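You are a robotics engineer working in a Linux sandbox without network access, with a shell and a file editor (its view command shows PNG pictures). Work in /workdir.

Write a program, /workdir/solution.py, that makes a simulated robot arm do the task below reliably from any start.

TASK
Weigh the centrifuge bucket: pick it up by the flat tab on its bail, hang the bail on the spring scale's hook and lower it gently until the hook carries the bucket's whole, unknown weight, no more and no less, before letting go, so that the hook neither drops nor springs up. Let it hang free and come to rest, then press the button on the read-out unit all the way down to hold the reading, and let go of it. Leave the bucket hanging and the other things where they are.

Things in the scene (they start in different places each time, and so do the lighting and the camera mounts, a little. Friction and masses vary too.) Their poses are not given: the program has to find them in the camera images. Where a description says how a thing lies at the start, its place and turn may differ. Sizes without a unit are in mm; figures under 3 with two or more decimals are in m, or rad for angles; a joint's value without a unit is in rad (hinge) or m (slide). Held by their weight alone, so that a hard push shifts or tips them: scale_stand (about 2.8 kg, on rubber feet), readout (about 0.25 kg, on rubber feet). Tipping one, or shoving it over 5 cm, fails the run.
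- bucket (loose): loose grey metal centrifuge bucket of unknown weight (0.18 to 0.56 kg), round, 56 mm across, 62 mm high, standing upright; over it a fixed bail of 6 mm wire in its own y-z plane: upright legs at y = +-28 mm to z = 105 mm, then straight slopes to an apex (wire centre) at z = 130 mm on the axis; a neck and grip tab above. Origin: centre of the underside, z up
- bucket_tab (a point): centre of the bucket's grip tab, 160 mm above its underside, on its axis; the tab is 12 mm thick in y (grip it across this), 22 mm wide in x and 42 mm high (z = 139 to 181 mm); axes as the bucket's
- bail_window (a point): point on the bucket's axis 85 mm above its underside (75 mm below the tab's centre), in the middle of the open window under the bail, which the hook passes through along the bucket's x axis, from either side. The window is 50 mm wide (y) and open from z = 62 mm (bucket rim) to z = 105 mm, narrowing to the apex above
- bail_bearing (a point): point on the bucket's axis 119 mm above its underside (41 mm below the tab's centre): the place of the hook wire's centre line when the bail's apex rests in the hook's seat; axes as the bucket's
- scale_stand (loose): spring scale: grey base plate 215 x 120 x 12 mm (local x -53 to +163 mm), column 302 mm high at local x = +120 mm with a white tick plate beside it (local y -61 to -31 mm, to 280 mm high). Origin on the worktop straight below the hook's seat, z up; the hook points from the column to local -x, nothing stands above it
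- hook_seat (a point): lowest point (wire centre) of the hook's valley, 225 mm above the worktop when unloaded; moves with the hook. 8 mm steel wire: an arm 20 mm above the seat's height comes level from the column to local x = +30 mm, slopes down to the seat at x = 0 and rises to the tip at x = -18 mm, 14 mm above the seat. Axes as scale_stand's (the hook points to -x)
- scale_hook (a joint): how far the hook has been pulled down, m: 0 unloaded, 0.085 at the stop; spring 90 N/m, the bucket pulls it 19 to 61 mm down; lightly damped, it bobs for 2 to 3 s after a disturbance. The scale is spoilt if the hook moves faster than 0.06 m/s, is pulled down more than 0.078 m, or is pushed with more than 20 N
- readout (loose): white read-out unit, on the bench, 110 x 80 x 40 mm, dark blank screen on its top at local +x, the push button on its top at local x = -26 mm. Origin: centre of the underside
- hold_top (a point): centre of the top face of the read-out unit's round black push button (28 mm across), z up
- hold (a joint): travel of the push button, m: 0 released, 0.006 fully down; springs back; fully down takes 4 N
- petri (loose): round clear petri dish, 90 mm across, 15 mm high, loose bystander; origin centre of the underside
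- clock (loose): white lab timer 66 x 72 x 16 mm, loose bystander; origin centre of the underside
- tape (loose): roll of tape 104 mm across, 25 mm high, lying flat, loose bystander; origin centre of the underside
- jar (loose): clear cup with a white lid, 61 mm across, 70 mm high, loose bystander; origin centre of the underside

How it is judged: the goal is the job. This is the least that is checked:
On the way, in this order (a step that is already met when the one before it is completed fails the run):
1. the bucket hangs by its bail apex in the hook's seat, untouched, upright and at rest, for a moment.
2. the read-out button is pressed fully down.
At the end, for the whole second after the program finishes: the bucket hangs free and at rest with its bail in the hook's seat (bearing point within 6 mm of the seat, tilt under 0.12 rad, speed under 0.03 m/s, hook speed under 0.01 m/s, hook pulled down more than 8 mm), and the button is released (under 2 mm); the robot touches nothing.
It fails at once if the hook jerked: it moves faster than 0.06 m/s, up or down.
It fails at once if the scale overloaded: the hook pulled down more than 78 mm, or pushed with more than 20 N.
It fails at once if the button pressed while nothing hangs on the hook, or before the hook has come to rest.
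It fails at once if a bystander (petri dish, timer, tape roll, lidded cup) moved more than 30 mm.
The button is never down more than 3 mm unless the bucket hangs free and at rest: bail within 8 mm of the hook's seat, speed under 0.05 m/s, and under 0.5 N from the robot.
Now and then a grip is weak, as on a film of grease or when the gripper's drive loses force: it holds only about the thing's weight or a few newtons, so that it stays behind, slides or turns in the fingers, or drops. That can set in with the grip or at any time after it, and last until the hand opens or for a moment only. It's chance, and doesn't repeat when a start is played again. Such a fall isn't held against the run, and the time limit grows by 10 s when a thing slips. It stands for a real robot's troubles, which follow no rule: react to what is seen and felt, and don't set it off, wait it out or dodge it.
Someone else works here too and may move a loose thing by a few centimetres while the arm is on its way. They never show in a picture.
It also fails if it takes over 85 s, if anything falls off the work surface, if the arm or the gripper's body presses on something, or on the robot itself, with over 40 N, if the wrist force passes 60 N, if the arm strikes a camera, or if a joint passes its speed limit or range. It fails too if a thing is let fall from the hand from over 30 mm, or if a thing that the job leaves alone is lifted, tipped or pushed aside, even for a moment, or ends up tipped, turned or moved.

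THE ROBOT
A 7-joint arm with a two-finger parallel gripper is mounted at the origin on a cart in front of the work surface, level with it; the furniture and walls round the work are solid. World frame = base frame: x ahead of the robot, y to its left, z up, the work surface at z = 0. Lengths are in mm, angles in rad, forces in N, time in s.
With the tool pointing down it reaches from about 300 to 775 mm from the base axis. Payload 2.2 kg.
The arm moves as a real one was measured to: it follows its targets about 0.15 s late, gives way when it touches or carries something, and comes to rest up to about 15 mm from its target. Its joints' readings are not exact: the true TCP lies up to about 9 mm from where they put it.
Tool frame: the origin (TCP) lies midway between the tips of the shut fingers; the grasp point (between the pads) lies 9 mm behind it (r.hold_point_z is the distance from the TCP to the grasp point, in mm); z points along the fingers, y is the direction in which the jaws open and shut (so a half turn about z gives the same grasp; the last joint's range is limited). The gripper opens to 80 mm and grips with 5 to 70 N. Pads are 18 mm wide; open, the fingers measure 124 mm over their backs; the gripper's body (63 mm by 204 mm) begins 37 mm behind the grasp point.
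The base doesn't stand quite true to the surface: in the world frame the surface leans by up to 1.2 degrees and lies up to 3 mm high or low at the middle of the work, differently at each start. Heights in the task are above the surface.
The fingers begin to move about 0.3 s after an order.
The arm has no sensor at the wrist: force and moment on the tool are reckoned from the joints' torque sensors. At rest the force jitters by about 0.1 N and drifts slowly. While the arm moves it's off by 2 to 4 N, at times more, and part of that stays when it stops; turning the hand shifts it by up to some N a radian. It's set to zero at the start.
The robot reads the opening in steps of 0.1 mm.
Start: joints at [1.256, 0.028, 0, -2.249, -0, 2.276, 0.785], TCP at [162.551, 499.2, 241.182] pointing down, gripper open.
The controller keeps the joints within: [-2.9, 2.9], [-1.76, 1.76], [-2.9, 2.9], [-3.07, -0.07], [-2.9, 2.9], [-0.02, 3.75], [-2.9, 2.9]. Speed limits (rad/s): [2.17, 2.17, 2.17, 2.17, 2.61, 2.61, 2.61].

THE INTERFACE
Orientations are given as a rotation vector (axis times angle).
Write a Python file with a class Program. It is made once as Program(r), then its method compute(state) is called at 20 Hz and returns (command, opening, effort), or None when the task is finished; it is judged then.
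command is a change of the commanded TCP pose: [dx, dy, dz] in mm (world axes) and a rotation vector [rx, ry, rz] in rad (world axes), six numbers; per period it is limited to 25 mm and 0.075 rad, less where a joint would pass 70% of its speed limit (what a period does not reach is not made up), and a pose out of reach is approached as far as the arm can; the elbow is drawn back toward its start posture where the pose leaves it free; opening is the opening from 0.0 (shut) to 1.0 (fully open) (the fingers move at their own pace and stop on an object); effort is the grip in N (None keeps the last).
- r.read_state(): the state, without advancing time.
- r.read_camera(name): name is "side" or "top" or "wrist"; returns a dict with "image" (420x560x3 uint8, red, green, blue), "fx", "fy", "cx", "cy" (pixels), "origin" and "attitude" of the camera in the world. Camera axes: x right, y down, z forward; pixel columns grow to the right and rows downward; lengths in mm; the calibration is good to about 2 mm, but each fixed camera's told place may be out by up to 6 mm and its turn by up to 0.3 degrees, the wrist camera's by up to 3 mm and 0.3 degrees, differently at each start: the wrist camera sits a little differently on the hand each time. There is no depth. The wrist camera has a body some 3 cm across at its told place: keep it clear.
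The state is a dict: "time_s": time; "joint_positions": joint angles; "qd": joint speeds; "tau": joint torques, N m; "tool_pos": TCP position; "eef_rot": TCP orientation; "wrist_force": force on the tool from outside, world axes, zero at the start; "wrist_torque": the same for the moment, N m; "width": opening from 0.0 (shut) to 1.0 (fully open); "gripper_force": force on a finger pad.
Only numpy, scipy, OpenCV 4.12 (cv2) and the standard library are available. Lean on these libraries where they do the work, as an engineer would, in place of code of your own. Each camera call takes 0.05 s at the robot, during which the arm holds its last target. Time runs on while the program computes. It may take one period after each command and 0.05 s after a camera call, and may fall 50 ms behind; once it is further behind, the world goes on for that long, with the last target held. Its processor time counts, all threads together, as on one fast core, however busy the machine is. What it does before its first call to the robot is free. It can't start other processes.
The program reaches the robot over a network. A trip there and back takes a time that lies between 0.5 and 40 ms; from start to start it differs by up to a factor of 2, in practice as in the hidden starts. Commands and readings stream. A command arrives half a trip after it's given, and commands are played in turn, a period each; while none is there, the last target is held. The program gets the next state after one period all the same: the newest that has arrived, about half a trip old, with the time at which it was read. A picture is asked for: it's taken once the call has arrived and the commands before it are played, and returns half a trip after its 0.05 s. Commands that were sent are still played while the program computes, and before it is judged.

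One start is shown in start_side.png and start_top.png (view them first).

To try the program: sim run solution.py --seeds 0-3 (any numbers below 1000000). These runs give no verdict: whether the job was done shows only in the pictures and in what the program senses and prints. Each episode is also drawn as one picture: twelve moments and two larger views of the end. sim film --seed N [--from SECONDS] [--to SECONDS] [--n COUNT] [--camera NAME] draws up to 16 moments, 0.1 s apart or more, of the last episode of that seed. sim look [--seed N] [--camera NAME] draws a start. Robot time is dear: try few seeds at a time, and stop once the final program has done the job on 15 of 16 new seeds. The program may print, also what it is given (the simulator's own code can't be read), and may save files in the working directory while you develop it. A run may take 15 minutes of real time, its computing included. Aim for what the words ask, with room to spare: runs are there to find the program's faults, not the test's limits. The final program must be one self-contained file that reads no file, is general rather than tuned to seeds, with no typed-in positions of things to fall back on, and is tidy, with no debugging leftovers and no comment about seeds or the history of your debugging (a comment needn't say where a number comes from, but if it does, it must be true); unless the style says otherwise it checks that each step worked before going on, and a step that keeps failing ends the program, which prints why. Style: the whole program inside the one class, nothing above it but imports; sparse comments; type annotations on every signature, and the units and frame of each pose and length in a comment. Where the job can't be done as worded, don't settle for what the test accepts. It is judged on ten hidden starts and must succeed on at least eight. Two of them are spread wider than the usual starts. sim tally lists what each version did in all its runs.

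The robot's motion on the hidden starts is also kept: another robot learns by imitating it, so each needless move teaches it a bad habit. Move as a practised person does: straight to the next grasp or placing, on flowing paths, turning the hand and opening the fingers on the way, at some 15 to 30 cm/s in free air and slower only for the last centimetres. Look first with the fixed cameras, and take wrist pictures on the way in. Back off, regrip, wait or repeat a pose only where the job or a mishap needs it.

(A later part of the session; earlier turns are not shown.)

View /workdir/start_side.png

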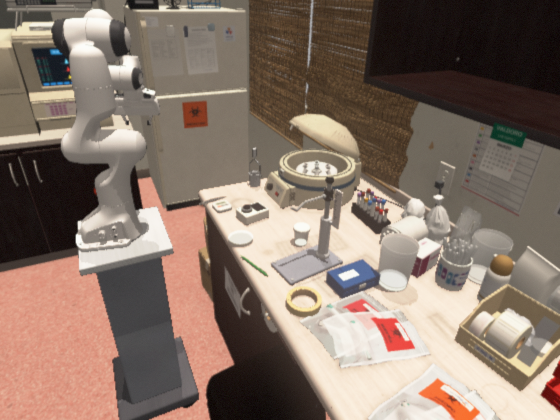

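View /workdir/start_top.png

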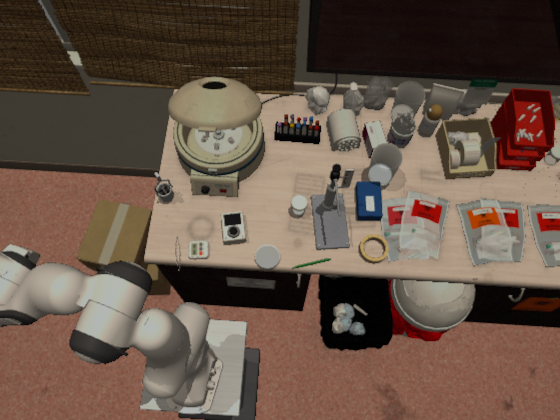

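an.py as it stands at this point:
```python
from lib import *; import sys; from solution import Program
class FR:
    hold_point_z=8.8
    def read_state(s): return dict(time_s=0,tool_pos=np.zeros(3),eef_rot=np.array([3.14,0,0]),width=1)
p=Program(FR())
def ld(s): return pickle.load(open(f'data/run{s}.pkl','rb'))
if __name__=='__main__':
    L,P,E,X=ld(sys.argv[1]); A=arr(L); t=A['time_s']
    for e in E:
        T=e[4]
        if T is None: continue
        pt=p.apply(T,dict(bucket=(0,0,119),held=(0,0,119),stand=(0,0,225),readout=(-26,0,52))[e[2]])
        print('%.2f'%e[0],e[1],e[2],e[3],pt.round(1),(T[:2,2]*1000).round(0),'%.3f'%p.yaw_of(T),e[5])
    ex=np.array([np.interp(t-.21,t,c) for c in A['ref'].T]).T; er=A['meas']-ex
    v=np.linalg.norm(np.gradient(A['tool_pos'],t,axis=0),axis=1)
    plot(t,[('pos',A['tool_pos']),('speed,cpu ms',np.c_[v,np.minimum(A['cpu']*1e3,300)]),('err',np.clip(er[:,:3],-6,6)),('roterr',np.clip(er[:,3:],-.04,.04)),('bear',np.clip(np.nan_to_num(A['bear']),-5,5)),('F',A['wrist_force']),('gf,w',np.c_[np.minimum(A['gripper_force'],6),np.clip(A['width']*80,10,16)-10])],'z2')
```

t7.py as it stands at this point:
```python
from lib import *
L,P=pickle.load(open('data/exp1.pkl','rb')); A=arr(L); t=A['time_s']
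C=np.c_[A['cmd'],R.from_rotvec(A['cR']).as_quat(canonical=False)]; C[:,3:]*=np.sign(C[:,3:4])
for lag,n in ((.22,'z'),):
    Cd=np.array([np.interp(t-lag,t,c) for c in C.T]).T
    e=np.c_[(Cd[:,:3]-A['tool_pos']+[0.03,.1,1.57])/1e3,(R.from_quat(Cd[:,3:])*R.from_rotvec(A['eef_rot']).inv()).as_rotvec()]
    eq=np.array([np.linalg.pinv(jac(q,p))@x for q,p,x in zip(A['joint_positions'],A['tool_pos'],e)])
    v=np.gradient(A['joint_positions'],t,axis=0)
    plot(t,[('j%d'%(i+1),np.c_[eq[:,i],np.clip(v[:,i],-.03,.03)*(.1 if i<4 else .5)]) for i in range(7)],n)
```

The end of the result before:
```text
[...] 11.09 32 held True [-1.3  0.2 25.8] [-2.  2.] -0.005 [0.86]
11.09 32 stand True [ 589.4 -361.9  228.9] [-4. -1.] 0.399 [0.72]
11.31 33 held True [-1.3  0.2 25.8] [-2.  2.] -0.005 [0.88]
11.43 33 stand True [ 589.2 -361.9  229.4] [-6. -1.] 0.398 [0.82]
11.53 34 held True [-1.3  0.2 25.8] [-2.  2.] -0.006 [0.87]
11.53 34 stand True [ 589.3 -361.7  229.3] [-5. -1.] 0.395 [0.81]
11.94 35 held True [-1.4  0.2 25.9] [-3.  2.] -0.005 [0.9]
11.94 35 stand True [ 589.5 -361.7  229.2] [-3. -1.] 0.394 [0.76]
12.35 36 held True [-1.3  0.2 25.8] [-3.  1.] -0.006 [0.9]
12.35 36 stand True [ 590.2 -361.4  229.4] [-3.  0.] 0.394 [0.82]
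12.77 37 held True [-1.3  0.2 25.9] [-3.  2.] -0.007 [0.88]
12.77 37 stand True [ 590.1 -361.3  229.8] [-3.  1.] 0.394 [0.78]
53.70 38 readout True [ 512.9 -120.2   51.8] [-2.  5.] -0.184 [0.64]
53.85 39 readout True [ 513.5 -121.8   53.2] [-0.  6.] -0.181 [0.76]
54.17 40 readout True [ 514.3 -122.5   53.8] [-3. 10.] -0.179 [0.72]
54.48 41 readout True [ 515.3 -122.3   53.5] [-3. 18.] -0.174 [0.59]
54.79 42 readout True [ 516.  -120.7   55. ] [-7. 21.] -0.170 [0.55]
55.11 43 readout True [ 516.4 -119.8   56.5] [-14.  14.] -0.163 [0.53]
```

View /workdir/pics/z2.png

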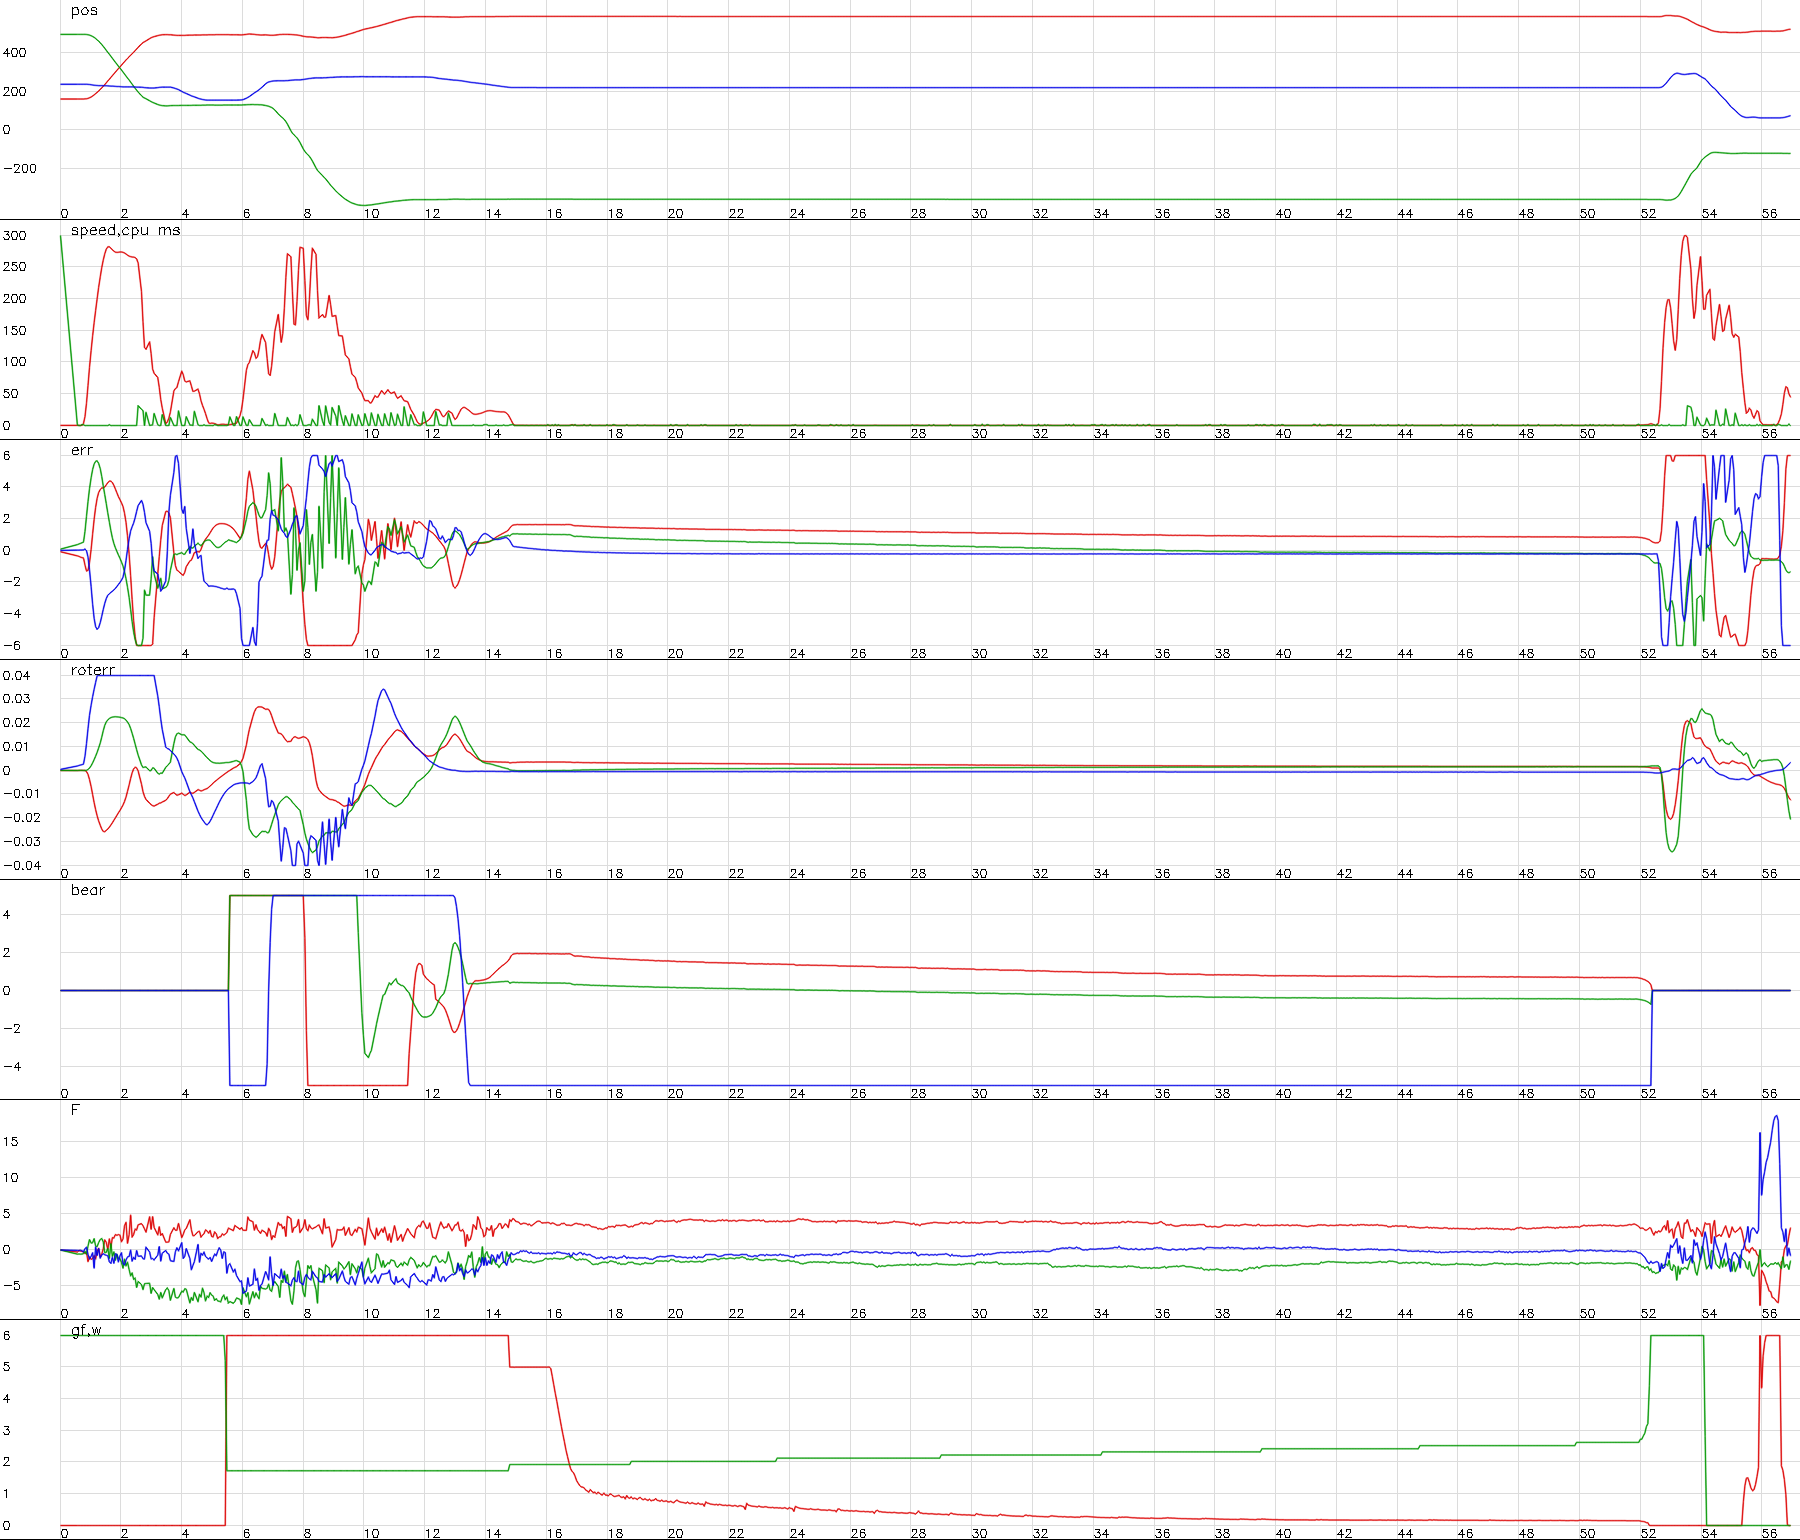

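```bash
cd /workdir; cat > ov.py <<'E'
from an import *
L,P,E,X=ld(sys.argv[1]); ims=[]
for k in map(int,sys.argv[2].split(',')):
    it=[]
    for e in E:
        if e[1]==k and e[4] is not None:
            T=e[4]
            if e[2]=='held': T=p.digest(P[k])['pose']@np.linalg.inv(X['mount'])@T
            it.append((dict(held='bucket',stand='hook').get(e[2],e[2]),T))
    im=draw(p,P[k],it,(140,0,340,400),2,110/np.median(P[k]['image'])); cv2.putText(im,'%d t=%.1f'%(k,P[k]['t']),(5,25),0,.8,(255,255,0),2); ims.append(im)
save(grid(ims,3))
E
python3 ov.py 0 24,28,34,39,41,43
```

View /workdir/pics/z.png

View /workdir/pics/film_53_0.png

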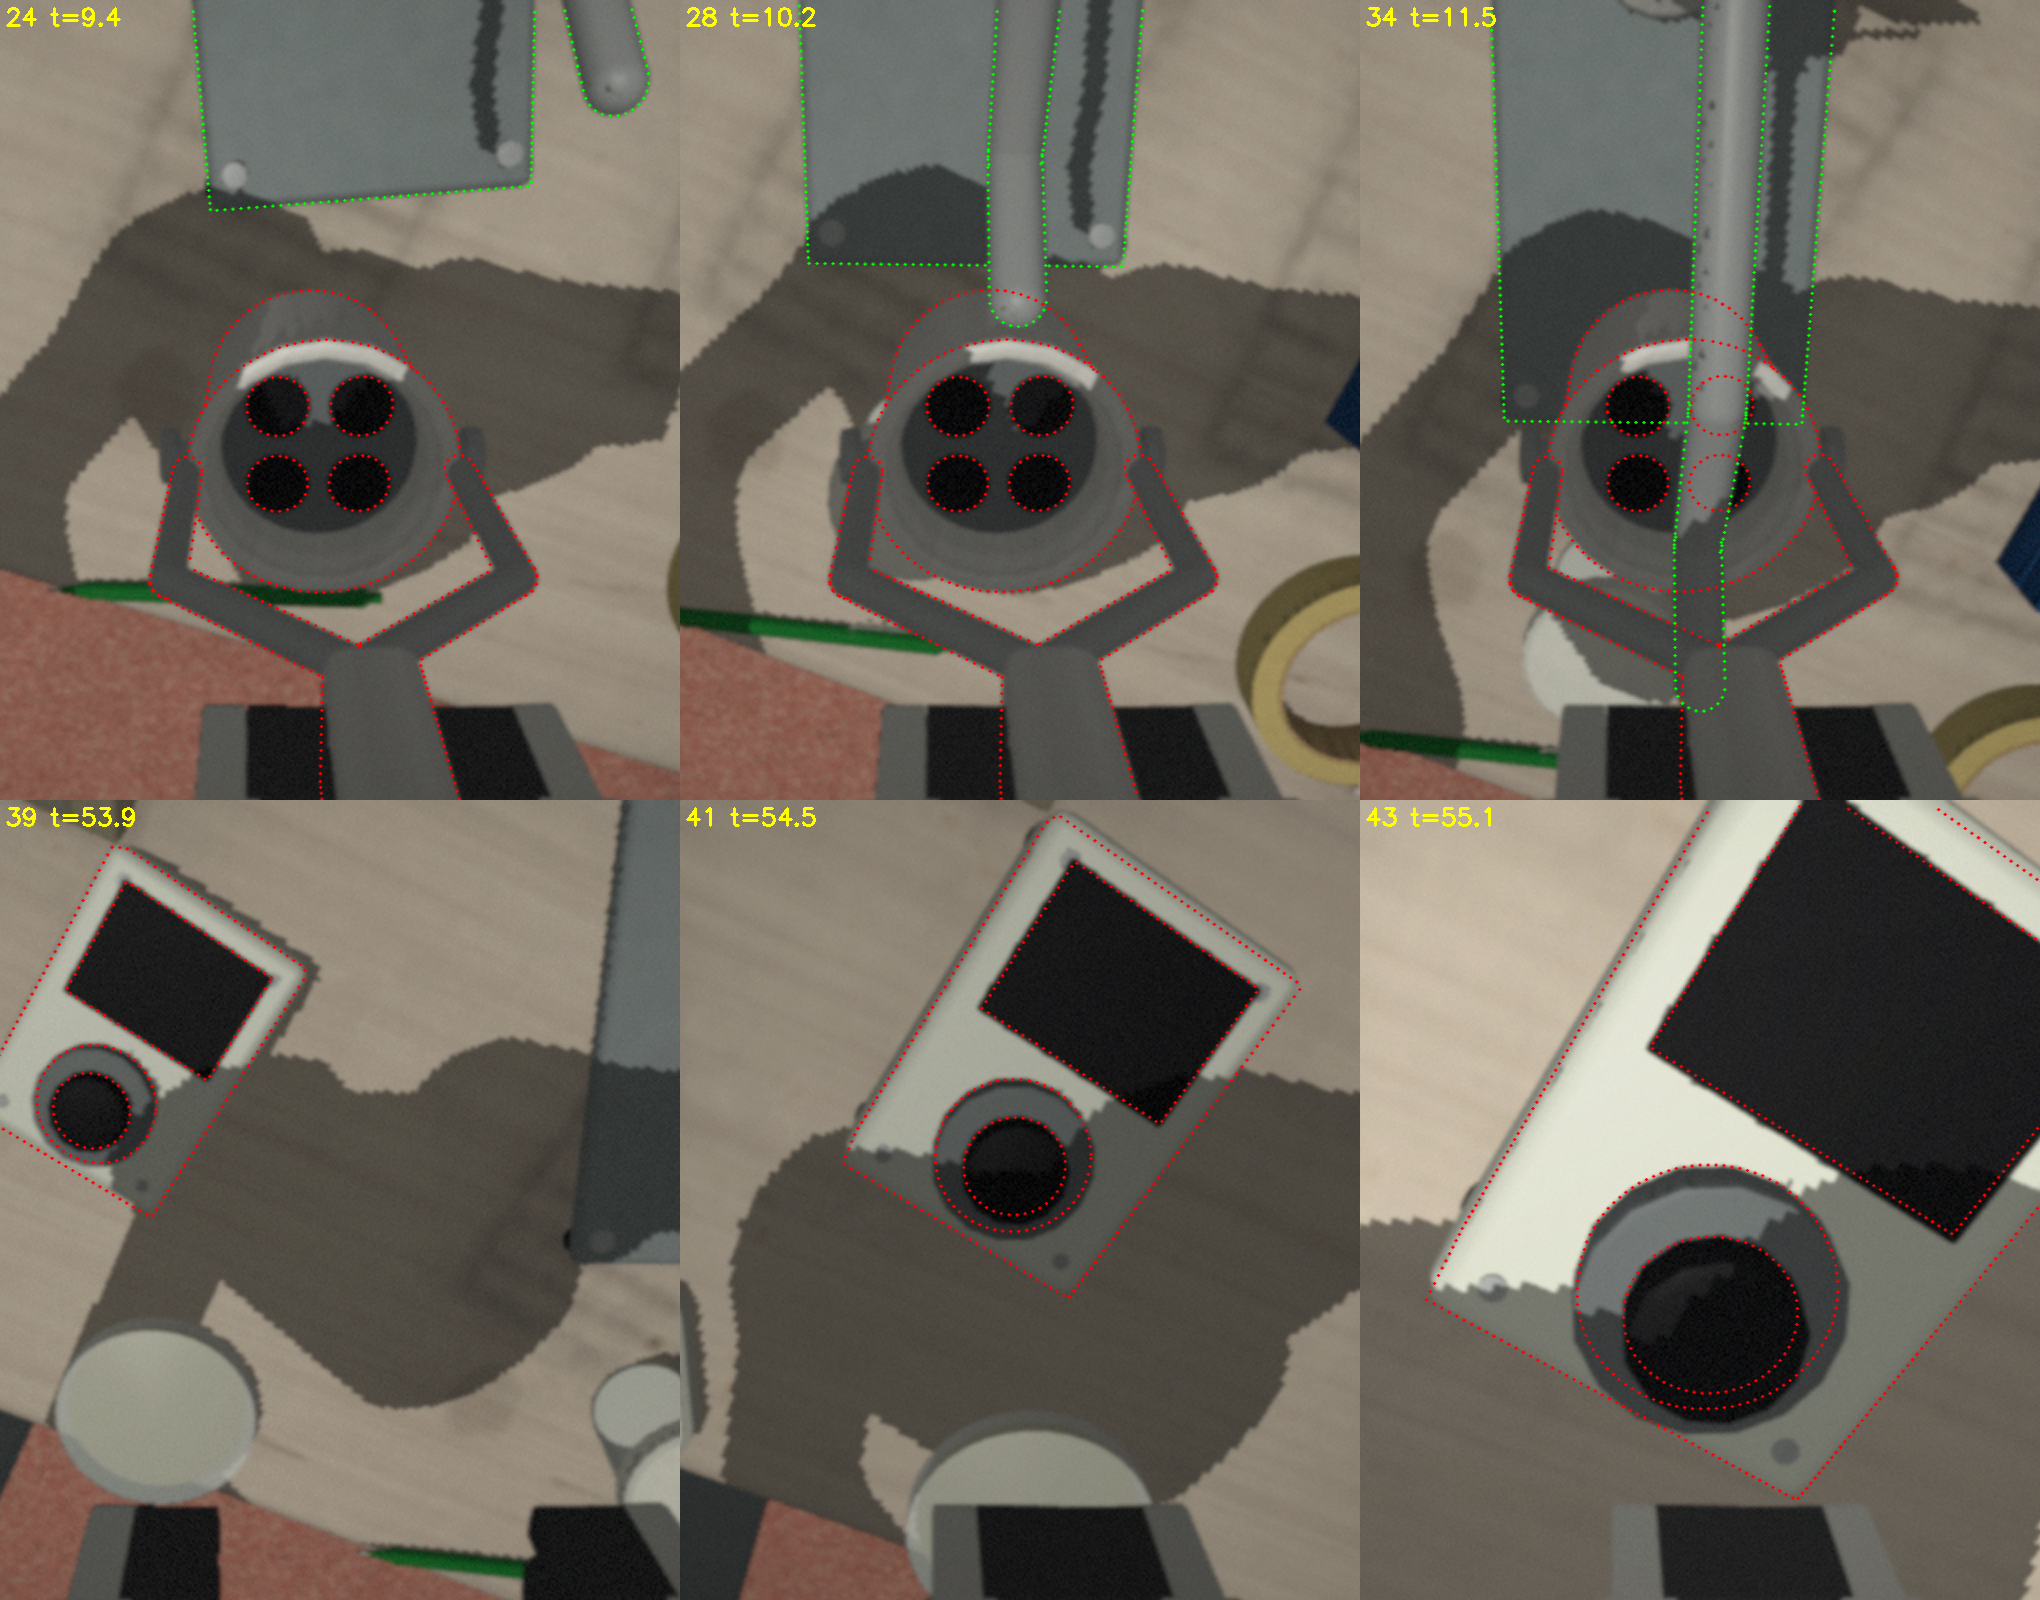

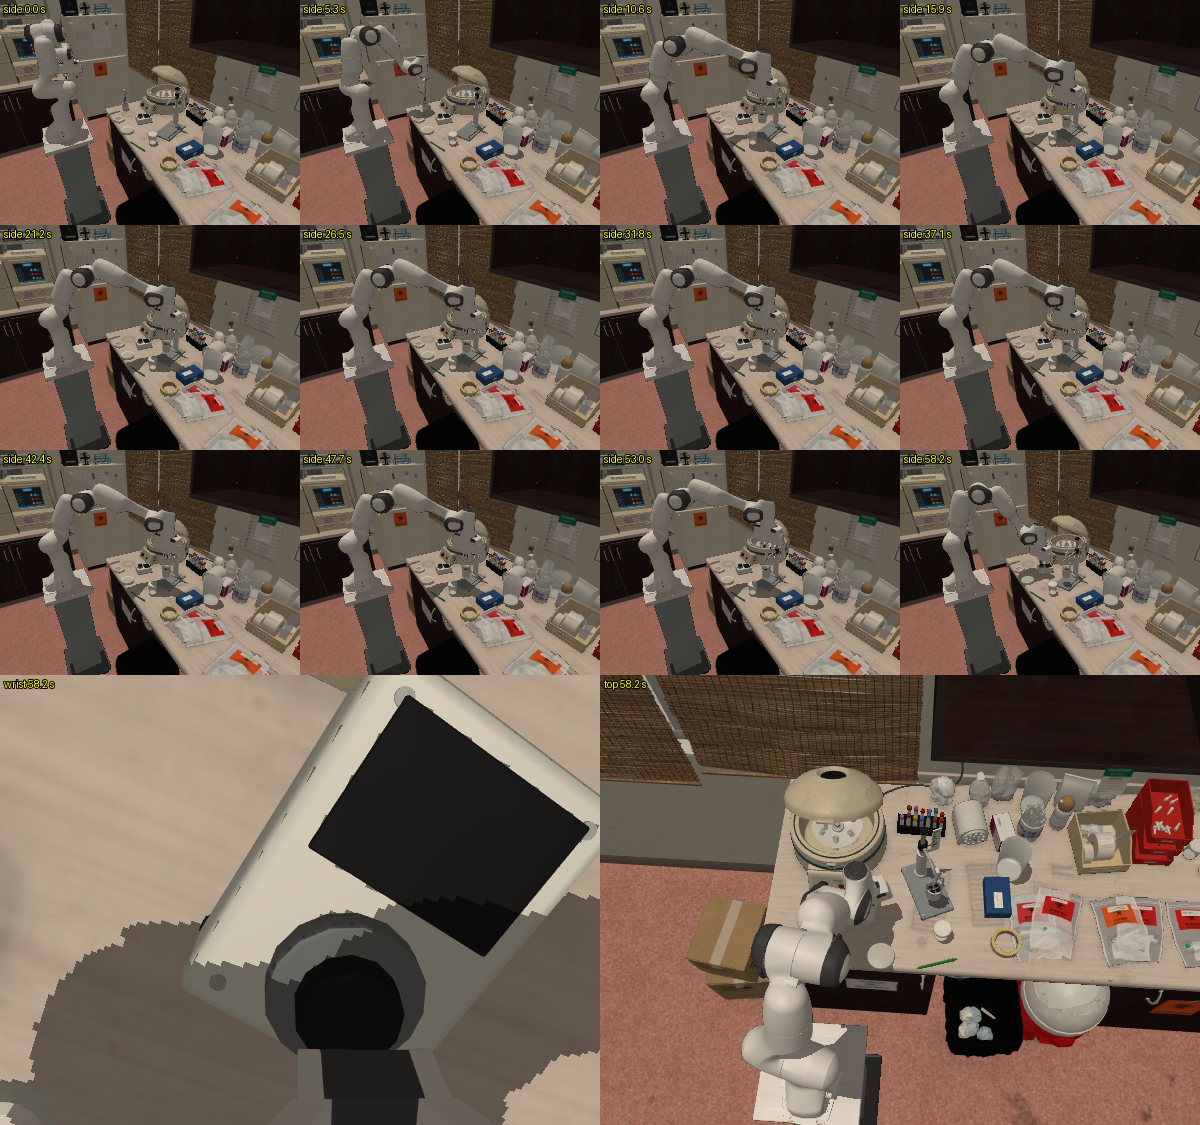

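```bash
cd /workdir; cat > t8.py <<'E'
from an import *
src=open('solution.py').read()
L,P,E,X=ld(0); L1,P1=pickle.load(open('data/exp1.pkl','rb'))
sh=[P1[6]]+P[38:44]
def mk(a):
    s=re.sub(r'"readout": \[\[drum.*',lambda m:'"readout": [[drum(-26, 0, 14, {b0}, {b1}), box(({s0},{s1}),(-{sy},{sy}),({sz},))], [drum(-26, 0, {cr}, {c0}, {c1})], [box((-55, 55), (-40, 40), (2, {h}))]],'.format(**a),src)
    d={}; exec(s,d); return d['Program'](FR())
def dg(s):
    v=p.digest(s); v['screen'][340:]=0; return v
V=[dg(s) for s in sh]; S=np.diag([20,20,8,.01,.01,.2]); T0=p.pose((540,-126,6),(0,0,-.18)); Ts=[T0]*7
a=dict(b0=50,b1=57,s0=4,s1=48,sy=30,sz=40,cr=22,c0=40,c1=48,h=37)
def ev(a,keep=False):
    p=mk(a); c=0
    for i,v in enumerate(V):
        G=Ts[i] if Ts[i] is not T0 else p.slide(p.with_edges(v,2),'readout',T0,8,1)[1]
        T,q=run(p.fit([v],'readout',G,T0,S,(8,5,3))); J,g,s=p.edge_rows(v,'readout',T,4); c+=np.mean(s*np.exp(-g**2/2))
        if keep: Ts[i]=T
    return c/len(V)
for it in range(4):
    for k,st in dict(b1=1.5,b0=2,c1=1.5,cr=.5,s0=.5,s1=.5,sy=.5,h=1.5,sz=1).items():
        c=[(ev(dict(a,**{k:a[k]+st*m/(1+it//2)})),a[k]+st*m/(1+it//2)) for m in (-2,-1,0,1,2)]; a[k]=round(max(c)[1],2); ev(a,True)
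    print(max(c)[0],a)
p=mk(a)
for T in Ts: print(show(p,T),p.apply(T,(-26,0,a['b1'])))
A=arr(L); m=A['time_s']>54.9
print(np.c_[A['time_s'],A['tool_pos'],A['ref'][:,2],A['trim'][:,:3],A['wrist_force'],A['gripper_force']][m].round(1))
E
python3 t8.py
```

```text
0.7941083007845238 {'b0': 52.0, 'b1': 57.0, 's0': 3.0, 's1': 47.0, 'sy': 30.0, 'sz': 39.0, 'cr': 22.0, 'c0': 40, 'c1': 49.5, 'h': 35.5}
0.7927548236603261 {'b0': 52.0, 'b1': 57.0, 's0': 3.0, 's1': 47.0, 'sy': 30.0, 'sz': 39.0, 'cr': 22.0, 'c0': 40, 'c1': 49.5, 'h': 35.5}
0.8033165281825136 {'b0': 52.0, 'b1': 57.0, 's0': 3.0, 's1': 46.75, 'sy': 30.25, 'sz': 39.0, 'cr': 22.0, 'c0': 40, 'c1': 48.75, 'h': 35.5}
0.8004651967297898 {'b0': 52.0, 'b1': 57.0, 's0': 2.75, 's1': 46.75, 'sy': 30.25, 'sz': 39.0, 'cr': 22.0, 'c0': 40, 'c1': 48.75, 'h': 35.5}
[ 541.27  -126.458    5.056    0.371   -0.148   -0.184] [ 515.731 -121.702   62.066]
[ 540.524 -126.39     4.443   -4.548   10.481   -0.186] [ 514.712 -120.996   61.273]
[ 539.379 -126.768    2.913   18.295    3.584   -0.18 ] [ 514.847 -121.904   60.355]
[ 541.12  -127.314    5.552   -0.572    2.927   -0.181] [ 515.512 -122.468   62.523]
[ 542.374 -125.421    7.497   -7.052  -13.877   -0.178] [ 516.385 -121.599   64.374]
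[ 543.146 -124.198    8.419  -11.651  -14.466   -0.176] [ 516.885 -120.47    65.176]
[ 543.51  -123.197    9.506   -9.992  -14.066   -0.174] [ 517.335 -119.496   66.305]
[[  54.9  509.2 -120.9  133.5   99.5   -0.2   -0.8   -0.4    1.7   -1.2   -2.     0. ]
 [  55.   508.7 -121.3  124.1   90.7   -0.    -0.8   -0.6    2.3   -1.4   -3.     0. ]
 [  55.   508.8 -121.5  116.5   83.     0.2   -0.8   -0.9    3.2   -2.9   -0.9    0. ]
 [  55.1  509.  -121.7  109.6   76.7    0.3   -0.8   -1.     2.6   -1.6   -0.4    0. ]
 [  55.1  509.2 -121.6  102.6   71.8    0.5   -0.8   -1.1    2.5   -3.    -0.4    0. ]
 [  55.2  508.9 -120.8   84.9   68.7    1.1   -0.9   -1.4    2.9   -1.7   -1.1    0. ]
 [  55.3  508.6 -120.3   78.2   66.9    2.    -1.    -1.6    3.2   -0.7   -2.5    0. ]
 [  55.3  508.8 -120.    73.3   66.3    2.9   -1.2   -1.9    2.7   -1.1    0.     0. ]
 [  55.4  509.4 -119.9   69.8   66.4    3.8   -1.4   -1.8    1.6   -1.4    0.1    0.7]
 [  55.4  509.7 -119.8   67.6   66.1    4.7   -1.5   -1.6    0.6   -1.5    1.     1.3]
 [  55.5  510.2 -119.9   66.4   65.4    5.6   -1.6   -1.5   -0.1   -2.4    1.8    1.5]
 [  55.5  511.2 -119.9   66.2   64.4    6.3   -1.6   -1.4    0.    -2.6    3.2    1.5]
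 [  55.6  512.4 -120.    66.8   63.4    6.9   -1.6   -1.5   -0.4   -1.6    1.1    1.4]
 [  55.6  513.6 -120.2   67.5   62.4    7.3   -1.6   -1.7    0.2   -2.8    2.6    1.2]
 [  55.7  514.5 -120.3   68.    61.4    7.6   -1.5   -2.     0.3   -3.5    3.     1.1]
 [  55.7  515.1 -120.3   67.9   60.4    7.8   -1.4   -2.5   -0.    -3.6    3.     1.1]
 [  55.8  515.4 -120.3   67.2   59.5    7.9   -1.4   -3.    -0.1   -2.9    2.6    1.3]
 [  55.8  515.4 -120.3   66.2   58.5    8.1   -1.3   -3.5   -0.7   -2.2    2.3    1.5]
 [  55.9  515.5 -120.3   64.9   57.5    8.2   -1.2   -4.    -0.8   -1.7    2.8    1.8]
 [  55.9  515.6 -120.4   64.    56.5    8.3   -1.1   -4.5   -7.7    0.    16.2    9.4]
 [  56.   515.9 -120.4   64.3   55.8    8.4   -1.    -5.2   -2.8   -2.3    7.6    4.3]
 [  56.   515.9 -120.4   64.2   55.4    8.5   -0.9   -6.    -3.2   -1.9    9.7    5.3]
 [  56.1  515.9 -120.4   64.2   55.2    8.5   -0.8   -7.    -3.6   -1.8   10.8    5.8]
 [  56.1  515.9 -120.4   64.1   55.2    8.6   -0.8   -8.1   -4.4   -2.1   12.1    6.7]
 [  56.2  515.9 -120.4   64.1   55.2    8.7   -0.7   -9.3   -4.9   -2.3   12.8    7.2]
 [  56.2  515.8 -120.4   64.    55.2    8.8   -0.6  -10.6   -5.7   -2.2   13.9    7.9]
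 [  56.3  515.8 -120.4   64.    56.     8.9   -0.5  -11.9   -5.7   -1.9   14.9    8.4]
 [  56.3  515.8 -120.4   63.9   59.2    8.9   -0.4  -13.1   -6.6   -1.9   16.6    9.1]
 [  56.4  515.8 -120.4   63.9   64.6    9.    -0.3  -14.2   -6.6   -2.    17.9    9.8]
 [  56.4  515.8 -120.4   63.9   70.5    9.1   -0.3  -15.    -6.9   -1.7   18.5   10. ]
 [  56.5  515.8 -120.4   63.9   76.3    9.1   -0.2  -15.    -7.2   -1.9   18.6   10.1]
 [  56.5  515.9 -120.4   63.9   82.2    9.1   -0.2  -15.    -7.3   -1.8   17.9    9.7]
 [  56.6  516.1 -120.5   64.2   87.5    9.1   -0.2  -15.    -4.7   -2.2   11.9    6. ]
 [  56.6  516.6 -120.5   64.5   90.8    9.1   -0.1  -14.7   -1.7   -2.6    3.1    1.9]
 [  56.7  517.6 -120.6   65.2   91.5    9.    -0.1  -13.9   -1.4   -1.     2.5    1.7]
 [  56.7  519.4 -120.8   66.4   91.5    8.6    0.1  -12.1    0.1   -2.4    1.2    1.4]
 [  56.8  521.5 -121.    68.4   91.5    7.9    0.2   -9.6    0.6   -2.     2.9    1. ]
 [  56.8  523.6 -121.2   70.9   91.5    6.8    0.4   -6.7    0.7   -2.1   -0.8    0. ]
 [  56.9  525.2 -121.2   73.2   91.5    5.5    0.7   -3.9    1.9   -2.7    0.3    0. ]
 [  56.9  526.2 -121.2   75.1   91.5    5.5    0.7   -3.9    3.1   -1.5   -0.8    0. ]]
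```

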